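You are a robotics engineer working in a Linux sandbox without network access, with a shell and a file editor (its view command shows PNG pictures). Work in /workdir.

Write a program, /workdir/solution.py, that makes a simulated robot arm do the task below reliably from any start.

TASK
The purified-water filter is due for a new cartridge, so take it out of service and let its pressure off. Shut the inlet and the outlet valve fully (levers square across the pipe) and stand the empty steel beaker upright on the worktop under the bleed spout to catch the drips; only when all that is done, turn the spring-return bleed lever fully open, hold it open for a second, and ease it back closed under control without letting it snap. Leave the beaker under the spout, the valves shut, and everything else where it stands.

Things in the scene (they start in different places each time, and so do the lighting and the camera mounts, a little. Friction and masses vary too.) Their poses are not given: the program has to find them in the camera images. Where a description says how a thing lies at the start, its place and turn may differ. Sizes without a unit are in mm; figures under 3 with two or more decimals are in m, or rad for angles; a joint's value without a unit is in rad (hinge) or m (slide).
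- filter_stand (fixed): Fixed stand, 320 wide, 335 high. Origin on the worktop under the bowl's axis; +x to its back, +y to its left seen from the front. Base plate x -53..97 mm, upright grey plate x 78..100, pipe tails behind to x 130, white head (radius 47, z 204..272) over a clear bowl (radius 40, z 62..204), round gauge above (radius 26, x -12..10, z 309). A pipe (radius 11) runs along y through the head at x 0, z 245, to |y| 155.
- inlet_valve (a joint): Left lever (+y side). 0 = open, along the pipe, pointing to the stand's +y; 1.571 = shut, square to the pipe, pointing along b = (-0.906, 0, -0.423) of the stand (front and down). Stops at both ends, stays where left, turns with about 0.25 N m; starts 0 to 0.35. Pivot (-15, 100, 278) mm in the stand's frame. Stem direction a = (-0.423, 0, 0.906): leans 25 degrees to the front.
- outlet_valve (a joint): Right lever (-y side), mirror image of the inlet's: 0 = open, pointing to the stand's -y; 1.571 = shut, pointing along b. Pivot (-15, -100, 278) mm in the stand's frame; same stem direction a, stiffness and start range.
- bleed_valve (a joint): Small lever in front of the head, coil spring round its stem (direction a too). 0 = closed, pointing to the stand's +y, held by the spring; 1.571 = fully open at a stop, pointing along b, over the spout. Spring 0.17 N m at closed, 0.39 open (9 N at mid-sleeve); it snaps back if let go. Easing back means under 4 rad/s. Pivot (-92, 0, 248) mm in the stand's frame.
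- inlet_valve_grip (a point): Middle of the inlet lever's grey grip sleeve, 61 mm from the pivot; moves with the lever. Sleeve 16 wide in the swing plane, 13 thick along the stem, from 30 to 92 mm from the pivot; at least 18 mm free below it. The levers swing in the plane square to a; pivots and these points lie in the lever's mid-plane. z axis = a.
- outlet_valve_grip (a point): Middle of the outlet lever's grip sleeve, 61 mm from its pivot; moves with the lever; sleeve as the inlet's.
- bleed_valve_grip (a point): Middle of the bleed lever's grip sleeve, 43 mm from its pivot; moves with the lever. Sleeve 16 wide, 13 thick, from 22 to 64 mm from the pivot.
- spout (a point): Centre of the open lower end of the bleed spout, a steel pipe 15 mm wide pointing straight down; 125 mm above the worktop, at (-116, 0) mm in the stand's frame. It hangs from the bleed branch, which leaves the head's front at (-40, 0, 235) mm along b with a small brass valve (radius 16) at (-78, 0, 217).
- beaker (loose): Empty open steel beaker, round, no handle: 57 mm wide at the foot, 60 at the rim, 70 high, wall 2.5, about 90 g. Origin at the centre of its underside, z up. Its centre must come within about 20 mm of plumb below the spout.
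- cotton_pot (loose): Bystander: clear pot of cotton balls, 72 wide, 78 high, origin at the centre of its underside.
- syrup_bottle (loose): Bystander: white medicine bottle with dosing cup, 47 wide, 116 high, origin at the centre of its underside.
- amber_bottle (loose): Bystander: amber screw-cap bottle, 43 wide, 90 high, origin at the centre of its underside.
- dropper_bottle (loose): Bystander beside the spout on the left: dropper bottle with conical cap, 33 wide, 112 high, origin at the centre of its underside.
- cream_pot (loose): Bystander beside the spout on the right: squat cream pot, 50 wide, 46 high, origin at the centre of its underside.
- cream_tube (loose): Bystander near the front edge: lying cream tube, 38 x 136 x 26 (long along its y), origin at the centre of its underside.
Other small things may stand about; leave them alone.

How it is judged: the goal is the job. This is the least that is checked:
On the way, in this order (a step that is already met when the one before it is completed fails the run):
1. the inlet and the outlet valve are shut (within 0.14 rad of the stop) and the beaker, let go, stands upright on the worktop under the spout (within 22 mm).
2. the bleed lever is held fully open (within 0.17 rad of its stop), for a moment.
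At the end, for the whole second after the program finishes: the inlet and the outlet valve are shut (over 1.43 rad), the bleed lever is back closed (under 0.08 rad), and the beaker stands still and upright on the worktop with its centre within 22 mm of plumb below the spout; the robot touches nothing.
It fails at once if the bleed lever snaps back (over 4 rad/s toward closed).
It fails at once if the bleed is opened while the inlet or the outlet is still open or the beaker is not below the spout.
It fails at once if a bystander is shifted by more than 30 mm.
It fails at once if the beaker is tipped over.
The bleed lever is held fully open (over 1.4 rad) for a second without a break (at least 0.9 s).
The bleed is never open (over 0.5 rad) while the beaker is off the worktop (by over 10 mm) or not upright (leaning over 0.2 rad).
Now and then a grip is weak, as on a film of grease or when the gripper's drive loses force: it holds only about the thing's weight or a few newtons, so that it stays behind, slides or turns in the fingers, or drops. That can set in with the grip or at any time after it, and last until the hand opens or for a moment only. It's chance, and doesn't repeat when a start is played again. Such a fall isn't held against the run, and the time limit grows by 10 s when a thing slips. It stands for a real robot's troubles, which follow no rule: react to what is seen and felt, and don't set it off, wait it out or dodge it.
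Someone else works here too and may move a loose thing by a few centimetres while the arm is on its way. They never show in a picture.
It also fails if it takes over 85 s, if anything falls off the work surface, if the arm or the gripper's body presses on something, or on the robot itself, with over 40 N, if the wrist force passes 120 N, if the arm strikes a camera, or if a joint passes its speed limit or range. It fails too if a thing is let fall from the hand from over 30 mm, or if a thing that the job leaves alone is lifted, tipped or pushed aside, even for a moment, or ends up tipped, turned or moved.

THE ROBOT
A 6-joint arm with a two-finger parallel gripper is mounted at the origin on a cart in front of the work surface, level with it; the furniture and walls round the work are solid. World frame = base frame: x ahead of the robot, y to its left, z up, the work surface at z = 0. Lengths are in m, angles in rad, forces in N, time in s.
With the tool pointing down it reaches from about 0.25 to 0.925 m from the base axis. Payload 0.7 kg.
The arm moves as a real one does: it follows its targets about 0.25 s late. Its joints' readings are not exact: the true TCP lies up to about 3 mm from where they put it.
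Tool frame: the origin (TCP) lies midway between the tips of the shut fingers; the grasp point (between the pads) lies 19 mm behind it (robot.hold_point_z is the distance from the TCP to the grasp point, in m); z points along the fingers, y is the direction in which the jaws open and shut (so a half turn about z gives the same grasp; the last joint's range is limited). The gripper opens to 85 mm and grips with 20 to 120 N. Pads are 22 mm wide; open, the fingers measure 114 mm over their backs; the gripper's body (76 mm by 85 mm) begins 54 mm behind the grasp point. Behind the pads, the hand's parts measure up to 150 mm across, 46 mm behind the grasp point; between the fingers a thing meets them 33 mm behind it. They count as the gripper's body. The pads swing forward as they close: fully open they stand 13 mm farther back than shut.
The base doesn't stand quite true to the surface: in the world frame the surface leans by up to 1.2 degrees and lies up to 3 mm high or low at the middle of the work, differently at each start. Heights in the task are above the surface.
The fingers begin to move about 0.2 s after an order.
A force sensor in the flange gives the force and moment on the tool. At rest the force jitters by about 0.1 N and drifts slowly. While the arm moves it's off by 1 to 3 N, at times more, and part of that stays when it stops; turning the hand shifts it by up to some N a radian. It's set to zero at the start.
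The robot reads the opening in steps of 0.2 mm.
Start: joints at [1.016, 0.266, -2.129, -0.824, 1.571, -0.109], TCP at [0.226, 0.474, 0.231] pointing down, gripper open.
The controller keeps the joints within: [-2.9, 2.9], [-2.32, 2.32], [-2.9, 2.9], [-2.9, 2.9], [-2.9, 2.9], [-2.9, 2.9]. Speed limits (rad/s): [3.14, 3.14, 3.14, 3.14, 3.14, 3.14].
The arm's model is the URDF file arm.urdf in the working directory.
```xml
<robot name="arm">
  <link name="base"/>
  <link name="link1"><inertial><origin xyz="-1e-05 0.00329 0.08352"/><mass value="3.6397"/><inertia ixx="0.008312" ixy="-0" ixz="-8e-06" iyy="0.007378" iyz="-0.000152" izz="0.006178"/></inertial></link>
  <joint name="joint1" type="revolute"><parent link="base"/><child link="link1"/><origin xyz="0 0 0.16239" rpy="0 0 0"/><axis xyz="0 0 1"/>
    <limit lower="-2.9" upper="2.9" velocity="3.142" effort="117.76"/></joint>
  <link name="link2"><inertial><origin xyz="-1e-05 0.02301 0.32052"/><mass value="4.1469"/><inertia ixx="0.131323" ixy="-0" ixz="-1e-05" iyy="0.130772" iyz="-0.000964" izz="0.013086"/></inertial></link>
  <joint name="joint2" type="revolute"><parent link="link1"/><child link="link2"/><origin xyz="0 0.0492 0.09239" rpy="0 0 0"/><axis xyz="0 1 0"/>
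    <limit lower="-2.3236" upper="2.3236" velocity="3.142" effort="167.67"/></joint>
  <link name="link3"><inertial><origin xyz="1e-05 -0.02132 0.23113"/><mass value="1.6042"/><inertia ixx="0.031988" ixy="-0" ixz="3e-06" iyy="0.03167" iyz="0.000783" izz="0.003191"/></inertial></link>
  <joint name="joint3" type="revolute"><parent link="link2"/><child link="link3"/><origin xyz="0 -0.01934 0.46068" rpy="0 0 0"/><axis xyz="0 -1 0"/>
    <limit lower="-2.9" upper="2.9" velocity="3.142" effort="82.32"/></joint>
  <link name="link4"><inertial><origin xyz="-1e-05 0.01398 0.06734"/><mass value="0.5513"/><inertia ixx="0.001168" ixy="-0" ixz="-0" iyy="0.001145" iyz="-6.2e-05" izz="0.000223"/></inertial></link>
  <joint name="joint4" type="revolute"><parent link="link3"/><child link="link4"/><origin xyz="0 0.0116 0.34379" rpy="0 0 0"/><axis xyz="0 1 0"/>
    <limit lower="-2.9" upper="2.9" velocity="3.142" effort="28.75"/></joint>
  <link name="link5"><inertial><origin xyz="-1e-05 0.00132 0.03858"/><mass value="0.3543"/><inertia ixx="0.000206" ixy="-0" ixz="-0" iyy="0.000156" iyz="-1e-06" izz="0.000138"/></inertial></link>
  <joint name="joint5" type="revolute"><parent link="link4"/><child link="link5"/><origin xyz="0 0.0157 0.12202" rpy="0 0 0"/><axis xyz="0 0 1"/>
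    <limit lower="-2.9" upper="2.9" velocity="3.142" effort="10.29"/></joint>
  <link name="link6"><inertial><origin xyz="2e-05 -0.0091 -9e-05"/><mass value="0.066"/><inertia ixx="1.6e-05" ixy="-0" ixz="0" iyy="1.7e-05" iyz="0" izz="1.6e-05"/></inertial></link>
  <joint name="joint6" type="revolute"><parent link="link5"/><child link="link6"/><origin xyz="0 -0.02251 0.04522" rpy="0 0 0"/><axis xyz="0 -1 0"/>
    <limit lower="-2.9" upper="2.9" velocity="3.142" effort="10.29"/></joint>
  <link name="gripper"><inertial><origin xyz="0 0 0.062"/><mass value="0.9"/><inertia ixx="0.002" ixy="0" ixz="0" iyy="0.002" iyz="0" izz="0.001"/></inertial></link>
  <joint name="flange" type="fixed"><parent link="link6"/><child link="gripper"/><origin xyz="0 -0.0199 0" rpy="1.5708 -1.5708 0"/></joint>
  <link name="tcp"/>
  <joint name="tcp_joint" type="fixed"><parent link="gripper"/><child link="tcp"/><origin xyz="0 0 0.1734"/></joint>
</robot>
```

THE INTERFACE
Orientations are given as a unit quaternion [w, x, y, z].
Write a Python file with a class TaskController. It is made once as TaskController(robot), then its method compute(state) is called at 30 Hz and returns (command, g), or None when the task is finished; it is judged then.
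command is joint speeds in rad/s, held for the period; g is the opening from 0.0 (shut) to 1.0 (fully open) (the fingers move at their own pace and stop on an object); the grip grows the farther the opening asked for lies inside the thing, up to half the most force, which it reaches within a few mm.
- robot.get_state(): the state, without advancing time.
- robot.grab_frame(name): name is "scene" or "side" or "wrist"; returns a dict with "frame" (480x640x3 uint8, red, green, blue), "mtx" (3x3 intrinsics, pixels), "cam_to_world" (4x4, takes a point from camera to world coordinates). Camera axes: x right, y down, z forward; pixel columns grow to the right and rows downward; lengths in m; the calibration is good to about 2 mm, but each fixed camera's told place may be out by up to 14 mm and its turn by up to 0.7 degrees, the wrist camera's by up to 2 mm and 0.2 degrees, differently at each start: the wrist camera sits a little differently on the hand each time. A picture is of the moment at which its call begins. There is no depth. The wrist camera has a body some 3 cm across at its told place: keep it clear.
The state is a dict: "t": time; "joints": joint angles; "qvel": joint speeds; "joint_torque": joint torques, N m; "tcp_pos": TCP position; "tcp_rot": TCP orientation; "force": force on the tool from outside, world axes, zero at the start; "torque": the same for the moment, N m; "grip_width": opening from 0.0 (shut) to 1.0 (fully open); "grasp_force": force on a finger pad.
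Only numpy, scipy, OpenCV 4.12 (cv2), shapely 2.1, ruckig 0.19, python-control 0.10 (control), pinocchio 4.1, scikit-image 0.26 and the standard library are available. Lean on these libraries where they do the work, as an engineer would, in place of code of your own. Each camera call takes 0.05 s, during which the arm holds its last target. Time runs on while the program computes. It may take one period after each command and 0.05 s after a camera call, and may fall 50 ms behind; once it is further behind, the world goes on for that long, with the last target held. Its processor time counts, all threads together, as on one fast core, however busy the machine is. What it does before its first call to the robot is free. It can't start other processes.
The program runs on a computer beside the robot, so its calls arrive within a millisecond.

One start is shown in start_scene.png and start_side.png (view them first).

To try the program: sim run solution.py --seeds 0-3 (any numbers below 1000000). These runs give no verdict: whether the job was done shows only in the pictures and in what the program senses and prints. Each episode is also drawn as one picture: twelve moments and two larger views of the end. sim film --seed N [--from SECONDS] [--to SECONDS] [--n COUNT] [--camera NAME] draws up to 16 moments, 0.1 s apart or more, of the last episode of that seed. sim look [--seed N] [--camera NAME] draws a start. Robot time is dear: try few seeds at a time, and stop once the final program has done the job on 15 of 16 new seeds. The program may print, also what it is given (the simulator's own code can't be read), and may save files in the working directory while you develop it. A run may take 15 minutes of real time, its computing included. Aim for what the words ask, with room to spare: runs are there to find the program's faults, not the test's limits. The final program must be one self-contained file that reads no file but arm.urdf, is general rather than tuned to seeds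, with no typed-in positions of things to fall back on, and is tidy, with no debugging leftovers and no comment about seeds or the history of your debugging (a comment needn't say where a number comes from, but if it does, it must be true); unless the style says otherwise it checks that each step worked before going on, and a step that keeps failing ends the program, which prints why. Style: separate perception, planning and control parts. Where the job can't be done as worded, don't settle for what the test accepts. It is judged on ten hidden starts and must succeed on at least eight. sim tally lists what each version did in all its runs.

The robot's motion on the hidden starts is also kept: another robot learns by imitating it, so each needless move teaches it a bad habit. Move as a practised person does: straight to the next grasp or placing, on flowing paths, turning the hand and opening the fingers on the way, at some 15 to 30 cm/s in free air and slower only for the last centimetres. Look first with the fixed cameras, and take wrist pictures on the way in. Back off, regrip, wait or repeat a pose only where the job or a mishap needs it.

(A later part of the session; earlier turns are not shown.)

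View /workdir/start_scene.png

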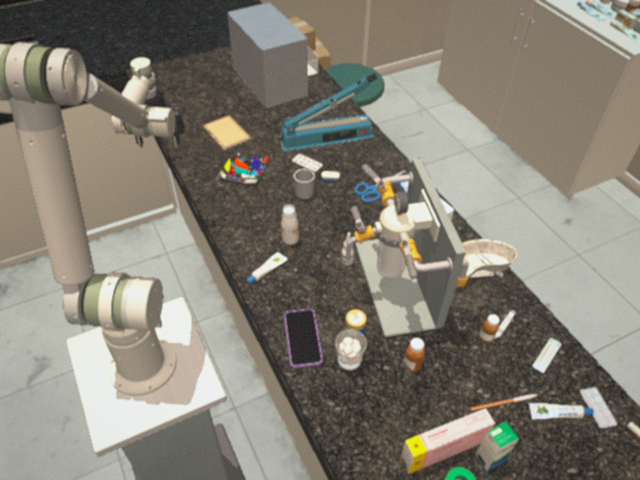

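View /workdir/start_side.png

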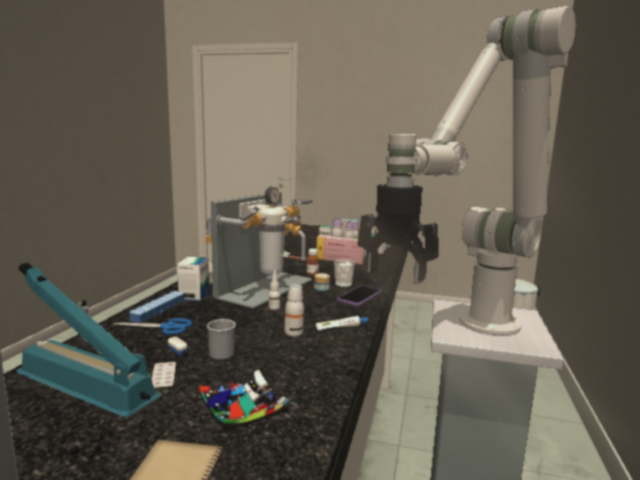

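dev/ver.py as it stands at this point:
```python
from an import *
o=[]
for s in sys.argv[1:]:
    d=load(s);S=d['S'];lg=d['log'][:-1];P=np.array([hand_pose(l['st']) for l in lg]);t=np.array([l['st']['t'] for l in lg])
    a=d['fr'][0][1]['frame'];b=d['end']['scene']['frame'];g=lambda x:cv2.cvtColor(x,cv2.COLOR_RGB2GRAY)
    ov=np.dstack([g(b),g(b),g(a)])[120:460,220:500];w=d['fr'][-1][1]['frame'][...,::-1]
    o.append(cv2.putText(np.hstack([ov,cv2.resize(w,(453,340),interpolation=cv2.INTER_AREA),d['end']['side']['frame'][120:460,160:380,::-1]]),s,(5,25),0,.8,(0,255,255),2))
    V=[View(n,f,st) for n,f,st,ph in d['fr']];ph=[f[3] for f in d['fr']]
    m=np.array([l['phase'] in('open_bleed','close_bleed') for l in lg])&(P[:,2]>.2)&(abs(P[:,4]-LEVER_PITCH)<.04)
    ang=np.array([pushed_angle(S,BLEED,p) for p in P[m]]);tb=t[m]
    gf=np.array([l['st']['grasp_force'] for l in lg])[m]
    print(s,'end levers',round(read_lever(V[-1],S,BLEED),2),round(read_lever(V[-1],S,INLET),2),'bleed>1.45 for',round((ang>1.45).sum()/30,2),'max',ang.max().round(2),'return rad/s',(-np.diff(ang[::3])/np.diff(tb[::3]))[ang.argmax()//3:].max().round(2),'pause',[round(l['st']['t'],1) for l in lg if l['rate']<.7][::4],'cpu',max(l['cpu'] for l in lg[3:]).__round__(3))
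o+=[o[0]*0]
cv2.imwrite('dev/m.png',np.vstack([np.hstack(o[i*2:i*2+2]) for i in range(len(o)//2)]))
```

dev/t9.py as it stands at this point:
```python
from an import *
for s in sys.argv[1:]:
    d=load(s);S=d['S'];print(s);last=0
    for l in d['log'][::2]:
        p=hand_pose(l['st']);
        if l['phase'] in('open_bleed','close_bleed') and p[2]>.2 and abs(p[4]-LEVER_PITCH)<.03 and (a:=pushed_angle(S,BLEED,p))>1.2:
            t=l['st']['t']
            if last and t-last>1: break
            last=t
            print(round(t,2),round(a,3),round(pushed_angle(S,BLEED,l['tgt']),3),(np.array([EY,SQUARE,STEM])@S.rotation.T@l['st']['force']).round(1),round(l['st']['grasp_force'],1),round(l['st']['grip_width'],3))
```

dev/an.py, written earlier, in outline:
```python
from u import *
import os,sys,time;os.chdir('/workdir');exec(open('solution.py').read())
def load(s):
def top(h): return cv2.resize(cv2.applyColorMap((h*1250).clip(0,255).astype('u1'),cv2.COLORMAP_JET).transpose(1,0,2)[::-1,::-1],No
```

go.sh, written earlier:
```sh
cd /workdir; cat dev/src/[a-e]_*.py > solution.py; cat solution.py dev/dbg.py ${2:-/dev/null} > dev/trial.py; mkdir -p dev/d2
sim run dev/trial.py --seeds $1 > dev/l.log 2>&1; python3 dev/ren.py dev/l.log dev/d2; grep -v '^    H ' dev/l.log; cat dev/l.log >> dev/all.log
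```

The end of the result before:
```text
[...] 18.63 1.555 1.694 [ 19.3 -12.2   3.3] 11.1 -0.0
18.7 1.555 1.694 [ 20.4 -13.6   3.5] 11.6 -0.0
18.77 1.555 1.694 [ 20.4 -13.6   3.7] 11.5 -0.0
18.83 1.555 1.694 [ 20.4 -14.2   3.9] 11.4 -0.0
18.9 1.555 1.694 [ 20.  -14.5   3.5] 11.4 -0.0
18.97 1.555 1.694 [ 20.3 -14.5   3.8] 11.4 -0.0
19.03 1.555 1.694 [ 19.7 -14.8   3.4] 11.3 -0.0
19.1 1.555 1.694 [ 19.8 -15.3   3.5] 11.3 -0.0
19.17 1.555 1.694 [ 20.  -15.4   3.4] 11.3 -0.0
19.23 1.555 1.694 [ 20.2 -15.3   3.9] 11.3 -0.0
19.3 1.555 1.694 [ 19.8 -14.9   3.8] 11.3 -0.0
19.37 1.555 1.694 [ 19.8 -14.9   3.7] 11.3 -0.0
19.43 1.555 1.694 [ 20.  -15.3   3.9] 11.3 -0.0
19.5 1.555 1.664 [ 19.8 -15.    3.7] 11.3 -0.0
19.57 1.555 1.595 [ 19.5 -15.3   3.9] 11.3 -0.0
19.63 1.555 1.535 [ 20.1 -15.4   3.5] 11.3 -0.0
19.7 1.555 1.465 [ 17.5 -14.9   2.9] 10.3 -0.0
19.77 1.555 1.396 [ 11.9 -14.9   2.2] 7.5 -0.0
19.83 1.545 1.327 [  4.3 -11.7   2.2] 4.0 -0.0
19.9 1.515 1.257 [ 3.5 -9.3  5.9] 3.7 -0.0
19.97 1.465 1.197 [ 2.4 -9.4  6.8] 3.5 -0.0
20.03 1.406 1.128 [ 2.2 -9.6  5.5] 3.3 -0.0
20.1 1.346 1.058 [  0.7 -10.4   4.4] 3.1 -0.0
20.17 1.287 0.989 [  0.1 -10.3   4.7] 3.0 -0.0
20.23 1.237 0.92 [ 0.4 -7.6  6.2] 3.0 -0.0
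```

```bash
cd /workdir/dev; bash go.sh 4-7 | grep -v 'drawn\|shut_valve'; python3 ver.py 4 5 6 7
```

View /workdir/dev/m.png

```text
seed 4: ran (21.53 s, 0.12 s of it while the program computed)
  peaks (forces smoothed over 0.04 s; joint_speed as a share of its limit): {'wrist_N': 35.04, 'joint_speed': 0.5}
  printed:
      stop inlet 1.565
      stop outlet 1.555
      [8.38-11.50] reach there [0.5784 0.3003 0.0008] [ 39. -55. -30.] 
      [11.50-14.82] carry placed [ 0.5411  0.105  -0.002 ]  
      stop bleed 1.565
      [15.08-19.12] open_bleed True [ 0.5418  0.1053 -0.0011]  [ 1.2  0.8 -2.5]
    Stopping at 20.0 s: the hand has run into something.
seed 5: ran (24.63 s, 0.07 s of it while the program computed)
  peaks (forces smoothed over 0.04 s; joint_speed as a share of its limit): {'wrist_N': 29.27, 'joint_speed': 0.49}
  printed:
      stop inlet 1.535
      stop outlet 1.575
      [8.40-10.95] reach there [ 0.6416 -0.3282 -0.007 ] [43. 45. 30.] 
      [10.95-15.25] carry placed [ 0.4896 -0.0927 -0.004 ]  
      stop bleed 1.565
      [15.52-19.52] open_bleed True [ 0.4906 -0.0948 -0.0059]  [ 1.3 -2.4 -4. ]
    Done at 23.2 s: valves shut, beaker under the spout, pressure let off.
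      [19.52-23.23] close_bleed  [ 0.4906 -0.0948 -0.0059]  
seed 6: stopped at 52.77 s: the program stopped with an error, or used up its computing time (52.77 s, 0.1 s of it while the program computed)
  peaks (forces smoothed over 0.04 s; joint_speed as a share of its limit): {'wrist_N': 31.51, 'joint_speed': 0.31}
  printed:
    Traceback (most recent call last):
      File "/workdir/dev/trial.py", line 1541, in compute
        pickle.dump(dict(end=end,log=s.log,fr=s.robot.fr,ev=_EV,fit=J.tracker.fit,stand=(J.stand.rotation,J.stand.origin),H=J.planner.obstacles.heights if J.planner else None),open(f'dev/d2/{h}.pkl','wb'));print('H',h)
        ~~~~~~~~~~~^^^^^^^^^^^^^^^^^^^^^^^^^^^^^^^^^^^^^^^^^^^^^^^^^^^^^^^^^^^^^^^^^^^^^^^^^^^^^^^^^^^^^^^^^^^^^^^^^^^^^^^^^^^^^^^^^^^^^^^^^^^^^^^^^^^^^^^^^^^^^^^^^^^^^^^^^^^^^^^^^^^^^^^^^^^^^^^^^^^^^^^^^^
    OSError: [Errno 27] File too large
      stop inlet 1.505
      stop outlet 1.575
      [8.32-12.87] reach there [0.4751 0.4048 0.0059] [85.  5.  5.] 
      [12.87-18.77] carry placed [ 3.804e-01 -3.808e-01  3.000e-04]  
      [19.03-20.62] find_beaker_again  [ 0.3815 -0.3821  0.0025]  
      [21.65-23.28] reach there [ 0.3818 -0.3818  0.0023] [60.  5.  5.] 
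      [23.28-25.47] carry placed [ 0.3812 -0.3795  0.0026]  
      [25.73-27.02] find_beaker_again  [ 0.3812 -0.3808  0.0028]  
      [27.95-29.62] reach there [ 0.3817 -0.3806  0.0023] [60. 10. 10.] 
      [29.62-31.98] carry placed [ 0.4155 -0.3706  0.0023]  
      [32.25-33.53] find_beaker_again  [ 0.4155 -0.372   0.002 ]  
      [34.30-35.93] reach there [ 0.4158 -0.3718  0.0019] [60. 10. 10.] 
      [35.93-38.23] carry placed [ 0.4257 -0.3707  0.0021]  
      [38.50-39.78] find_beaker_again  [ 0.4258 -0.372   0.0019]  
      [40.72-42.35] reach there [ 0.426  -0.3718  0.0018] [60. 10. 10.] 
      [42.35-44.63] carry placed [ 0.4259 -0.3705  0.0021]  
      [44.90-46.25] find_beaker_again  [ 0.4261 -0.3717  0.0017]  
      [47.12-48.75] reach there [ 0.4263 -0.3714  0.0017] [60. 10. 15.] 
      [48.75-51.08] carry placed [ 0.4266 -0.3648  0.0023]  
      [51.35-52.67] find_beaker_again  [ 0.4269 -0.366   0.002 ]  
    Stopping at 52.6 s: the beaker could not be stood under the spout.
seed 7: ran (15.8 s, 0.05 s of it while the program computed)
  peaks (forces smoothed over 0.04 s; joint_speed as a share of its limit): {'wrist_N': 42.09, 'joint_speed': 0.45}
  printed:
      stop inlet 1.515
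      stop outlet 1.555
      [7.78-10.97] reach there [0.3859 0.3461 0.0051] [39. 90. 75.] 
    Stopping at 14.4 s: the hand has run into something.
4 run
4 end levers 0.02 1.35 bleed>1.45 for 1.1 max 1.57 return rad/s -0.0 pause [] cpu 0.053
5 end levers -0.04 1.59 bleed>1.45 for 1.6 max 1.56 return rad/s 1.49 pause [2.5] cpu 0.059
Traceback (most recent call last):
  File "/workdir/dev/ver.py", line 4, in <module>
    d=load(s);S=d['S'];lg=d['log'][:-1];P=np.array([hand_pose(l['st']) for l in lg]);t=np.array([l['st']['t'] for l in lg])
  File "/workdir/dev/an.py", line 4, in load
    d=pickle.load(open(f'dev/d2/s{s}.pkl','rb'));d['S']=Frame(*d['stand']);return d
                  ~~~~^^^^^^^^^^^^^^^^^^^^^^^^^
FileNotFoundError: [Errno 2] No such file or directory: 'dev/d2/s6.pkl'
```

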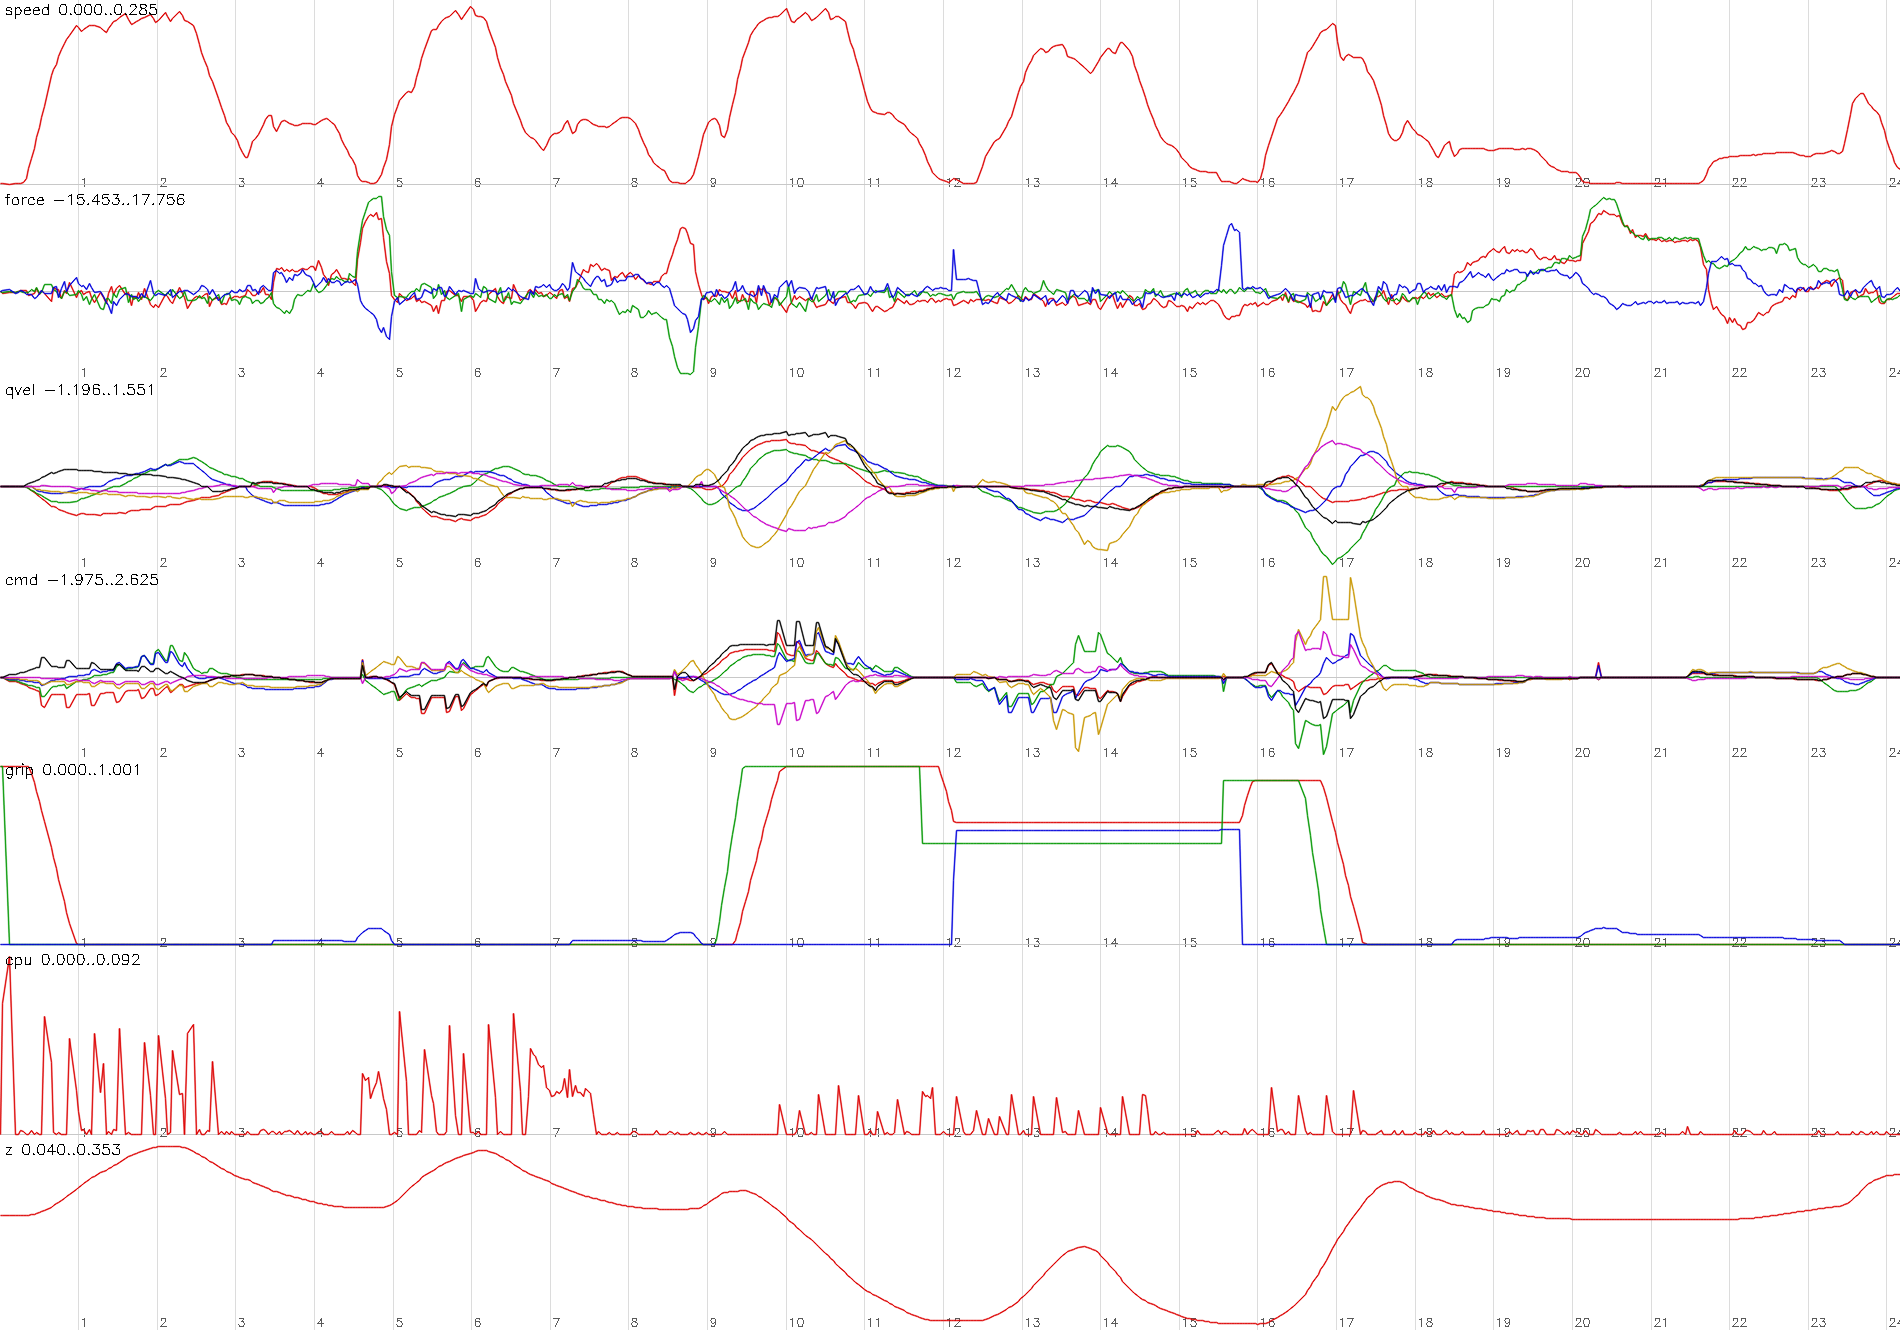

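```bash
cd /workdir/dev; ls -la d2 | head -20; sed -i 's/fr=s.robot.fr,/fr=s.robot.fr[:60][:-1]+s.robot.fr[-1:],/' dbg.py; python3 t9.py 4 | head -14; python3 an.py 7 f | grep -v 'inlet\|outlet' | tail -32; python3 - <<'E'
from an import *
d=load(7);S=d['S'];print(S.origin,S.yaw,d['fit'],S.to_world(SPOUT_FOOT))
for l in d['log'][-16:]: print(round(l['st']['t'],2),hand_pose(l['st']),l['tgt'][:3],l['st']['force'].round(1),l['st']['torque'].round(2),l['st']['joints'][3])
cv2.imwrite('dev/m.png',np.vstack([np.hstack([d['fr'][-1][1]['frame'][...,::-1],cv2.resize(top(d['H']),(896,480))]),np.hstack([cv2.resize(d['end'][c]['frame'][120:360,160:480,::-1],(768,576),interpolation=cv2.INTER_CUBIC) for c in('scene','side')])]))
E
```

View /workdir/dev/m.png

```text
total 303364
drwxr-xr-x 2 agent agent     4096 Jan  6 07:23 .
drwxr-xr-x 6 agent agent     4096 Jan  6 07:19 ..
-rw-r--r-- 1 agent agent 67108864 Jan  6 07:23 47b8fb.pkl
-rw-r--r-- 1 agent agent 38580680 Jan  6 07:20 s0.pkl
-rw-r--r-- 1 agent agent 12086825 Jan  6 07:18 s1.pkl
-rw-r--r-- 1 agent agent 36778174 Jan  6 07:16 s2.pkl
-rw-r--r-- 1 agent agent 12081594 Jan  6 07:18 s3.pkl
-rw-r--r-- 1 agent agent 36690067 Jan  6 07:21 s4.pkl
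-rw-r--r-- 1 agent agent 41363144 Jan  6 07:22 s5.pkl
-rw-r--r-- 1 agent agent 32884212 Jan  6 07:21 s7.pkl
-rw-r--r-- 1 agent agent 33046277 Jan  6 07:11 s8.pkl
4
18.72 1.257 1.634 [ 8.7 -7.5 -1.2] 3.5 -0.0
18.78 1.336 1.674 [ 8.7 -7.7 -2.1] 3.6 -0.0
18.85 1.406 1.714 [ 9.9 -7.9 -2.6] 3.7 -0.0
18.92 1.465 1.743 [10.  -7.8 -1.7] 3.7 -0.0
18.98 1.515 1.783 [10.4 -8.3 -1.7] 3.8 -0.0
19.05 1.555 1.813 [11.4 -8.1 -2.3] 4.0 -0.0
19.12 1.565 1.724 [ 21.1 -11.  -11.2] 8.6 -0.0
19.18 1.575 1.724 [ 29.7 -13.3 -15. ] 12.3 -0.0
19.25 1.575 1.724 [ 31.4 -14.1 -17. ] 13.1 -0.0
19.32 1.575 1.724 [ 31.4 -14.  -17.2] 13.2 -0.0
19.38 1.575 1.724 [ 31.1 -14.1 -17. ] 13.2 -0.0
19.45 1.575 1.724 [ 31.1 -13.7 -17.1] 13.2 -0.0
19.52 1.575 1.724 [ 31.4 -14.1 -17.3] 13.2 -0.0
14.27 bleed 1.793 1.793 [-1.2 -0.9 11.6] 0.0586
14.3 bleed 1.793 1.793 [-0.7 -0.9 16.6] 0.0583
14.33 bleed 1.793 1.793 [-0.1 -0.7 20.9] 0.0581
14.37 bleed 1.783 1.793 [ 0.2 -0.  23.1] 0.0579
9.3 [0.3868 0.3448 0.0064] [ -30.3 -172.6  280. ]
9.52 [0.387  0.3451 0.0061] [ -21.9 -108.2  265.6]
9.73 [0.3869 0.3454 0.0058] [-32.7 -56.8 234.4]
9.95 [0.3867 0.3456 0.0054] [-47.9 -23.4 186.8]
10.17 [0.3865 0.3458 0.0052] [-54.9  -7.6 131.9]
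10.38 [0.3861 0.3459 0.0053] [-51.4  -3.   87.7]
10.6 [0.3859 0.3461 0.0051] [-47.7  -1.3  58.1]
11.45 [0.3858 0.3474 0.0048] [-41.6  -0.7  18.1]
11.7 [0.3857 0.3475 0.0048] [-41.6  -0.7  18.1]
11.85 [0.3864 0.3478 0.0086] [-41.6  -0.7  18.3]
12.0 [0.3853 0.3479 0.0171] [-41.7  -0.6  18.9]
12.15 [0.3822 0.3417 0.0267] [-41.6  -0.7  18.5]
12.43 [0.3752 0.3002 0.0372] [-41.4  -0.7  18.8]
12.72 [0.365  0.2427 0.0418] [-41.5  -0.7  18.9]
13.0 [0.3556 0.1819 0.0454] [-41.4  -0.8  18.3]
13.28 [0.3654 0.1368 0.0472] [-41.4  -0.8  18.2]
13.57 [0.4046 0.1199 0.047 ] [-41.4  -0.8  18.8]
[0.5685 0.1224 0.0045] -0.035823692985347176 [ 0.548   0.1219  0.2644  0.0049 -0.0018 -0.0358] [0.4525 0.1266 0.0043]
13.9 [0.4485 0.1349 0.0774 1.3334 0.6844] [0.4567 0.1376 0.06  ] [-1.7 -1.3 -1.4] [-0.61  0.16  0.02] -2.010587729125421
13.93 [0.4499 0.1353 0.0755 1.328  0.6841] [0.4562 0.1375 0.0582] [-0.8 -1.3 -1.6] [-0.62  0.15  0.02] -2.027072218768395
13.97 [0.4511 0.1357 0.0737 1.3235 0.6838] [0.456  0.1374 0.0564] [ 0.2 -1.1 -1.1] [-0.59  0.16 -0.01] -2.041671026895696
14.0 [0.4522 0.136  0.0719 1.3199 0.6835] [0.4561 0.1374 0.0545] [-0.9 -1.1 -0.9] [-0.59  0.15  0.01] -2.05449321827551
14.03 [0.453  0.1363 0.0701 1.3171 0.6833] [0.4562 0.1375 0.053 ] [-0.3 -1.6 -0.5] [-0.59  0.15 -0.01] -2.0655516064067703
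14.07 [0.4535 0.1364 0.0683 1.3149 0.6831] [0.4563 0.1375 0.0521] [-0.9 -1.4 -0.4] [-0.61  0.17  0.01] -2.0750759902368845
14.1 [0.4541 0.1366 0.0665 1.3134 0.6828] [0.4563 0.1375 0.0515] [-0.5 -1.3  0.1] [-0.59  0.17  0.01] -2.0839496816463354
14.13 [0.4546 0.1367 0.0647 1.3122 0.6823] [0.4563 0.1375 0.0509] [-1.4 -1.9 -0. ] [-0.61  0.16  0.02] -2.0920566141606227
14.17 [0.4551 0.1367 0.0627 1.3113 0.6821] [0.4563 0.1375 0.0503] [-1.2 -2.4  0.8] [-0.61  0.18  0.03] -2.0992841276768437
14.2 [0.4554 0.1368 0.0608 1.3106 0.6818] [0.4563 0.1375 0.0497] [-1.9 -1.8  0.7] [-0.6   0.19  0.04] -2.1056144348403234
14.23 [0.4557 0.137  0.0591 1.3101 0.6811] [0.4563 0.1375 0.0491] [-1.8 -1.8  3.8] [-0.06  0.14  0.03] -2.111211012173253
14.27 [0.4562 0.1374 0.0586 1.3098 0.6773] [0.4563 0.1375 0.0485] [-1.3 -0.9 11.6] [ 0.91 -0.02 -0.02] -2.1182506985838936
14.3 [0.4569 0.1377 0.0583 1.3097 0.6748] [0.4563 0.1375 0.0479] [-0.8 -0.9 16.6] [ 1.59 -0.13 -0.05] -2.125143788376588
14.33 [0.4573 0.138  0.0581 1.3096 0.6727] [0.4563 0.1375 0.0473] [-0.1 -0.8 20.9] [ 2.15 -0.22 -0.07] -2.130652843438282
14.37 [0.4577 0.1382 0.0579 1.3096 0.6709] [0.4563 0.1375 0.0467] [ 0.1 -0.2 23.1] [ 2.57 -0.3  -0.08] -2.1351967837361276
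14.4 [0.458  0.1384 0.0578 1.3095 0.6694] [0.4563 0.1375 0.0467] [ 0.6 -0.  27. ] [ 2.99 -0.38 -0.09] -2.139184474774709
```

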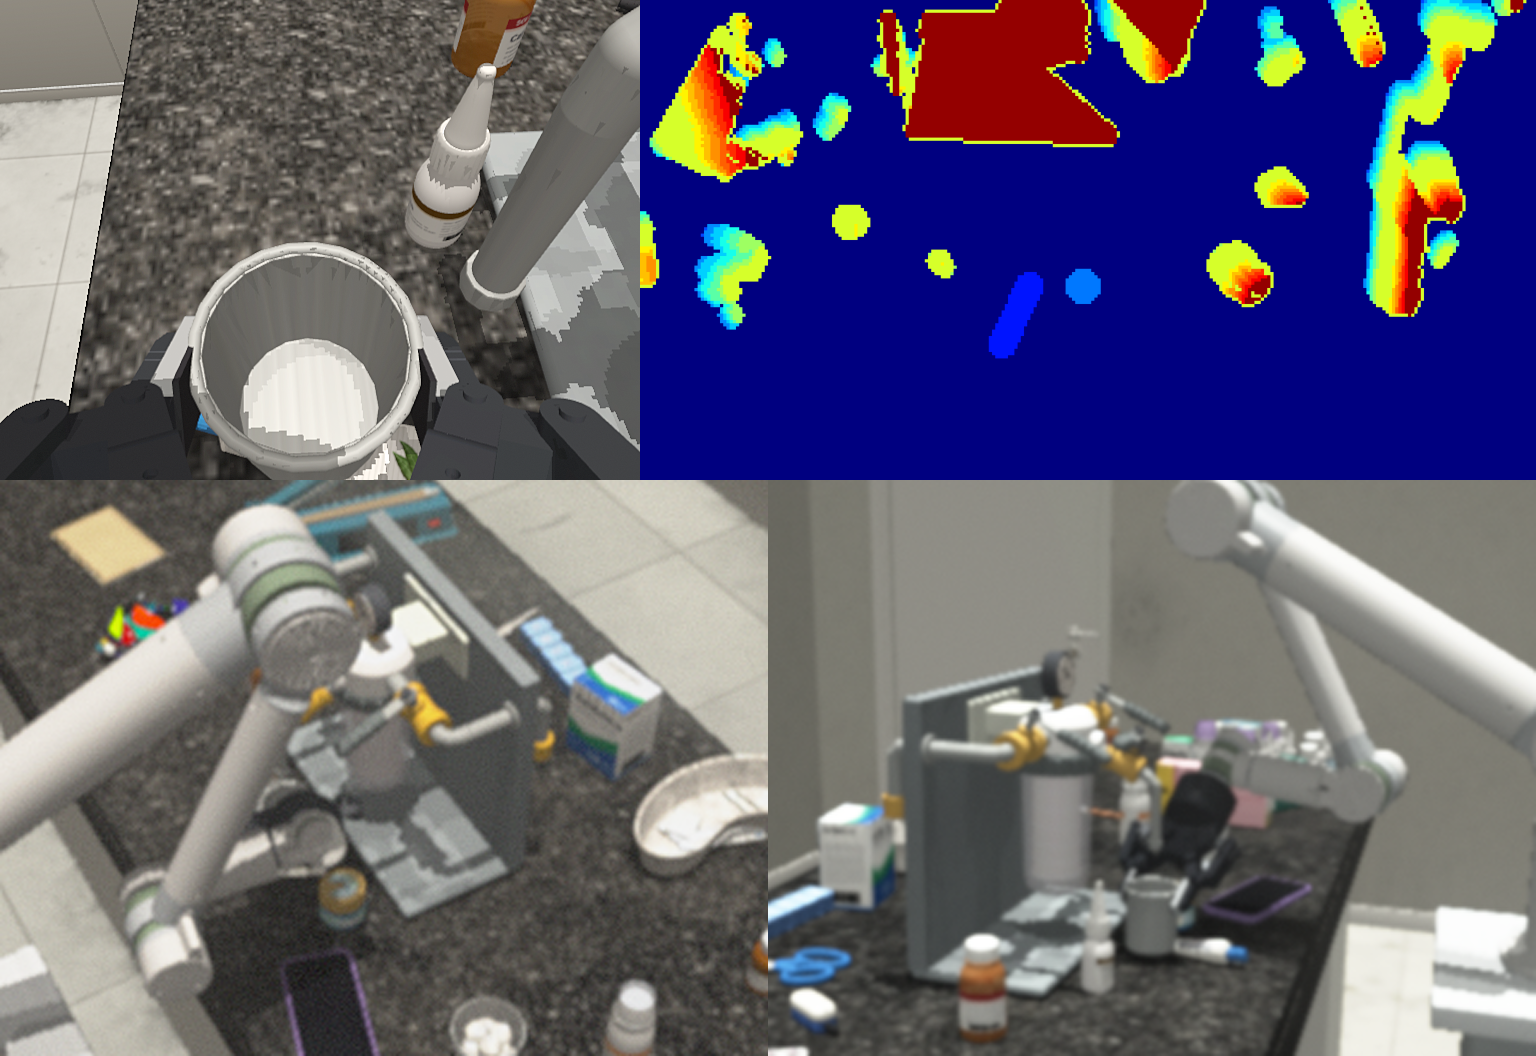

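```bash
cd /workdir/dev; rm d2/47b8fb.pkl; cat > t10.py <<'E'
from an import *
d=load(sys.argv[1]);S=d['S'];V=[View(n,f,st) for n,f,st,ph in d['fr']];g=S.to_world(SPOUT_FOOT);o=[]
V[0].align_to(S)
H=d['H']
for i,v in enumerate(V):
    if i==1 or not v.shows(g-[.05,0,0],20): continue
    c=g+[.12,.16,.005];im=v.rectify(v.image,c,-EY*.001,-EX*.001,(320,320))[...,::-1].copy()
    m=ndimage.map_coordinates(H,np.array(np.broadcast_arrays((c[1]-np.arange(320)[None]*.001-GRID_ORIGIN[1])/CELL,(c[0]-np.arange(320)[:,None]*.001-GRID_ORIGIN[0])/CELL)),order=0)>0
    cv2.drawContours(im,cv2.findContours(m.astype('u1'),cv2.RETR_LIST,cv2.CHAIN_APPROX_NONE)[0],-1,(0,0,255));cv2.circle(im,(160,120),29,(0,255,0));cv2.putText(im,f"{i} {d['fr'][i][2]['t']:.1f}",(3,15),0,.5,(0,255,255));o.append(im)
o+=[o[0]*0]*5
cv2.imwrite('dev/m.png',np.vstack([np.hstack(o[i*6:i*6+6]) for i in range(len(o)//6)]))
E
python3 t10.py 7; cd ..; sim film --seed 6 --from 1 --to 13 --n 16 --camera wrist
```

View /workdir/dev/m.png

```text
picture: /workdir/pics/part_0_6.png
```

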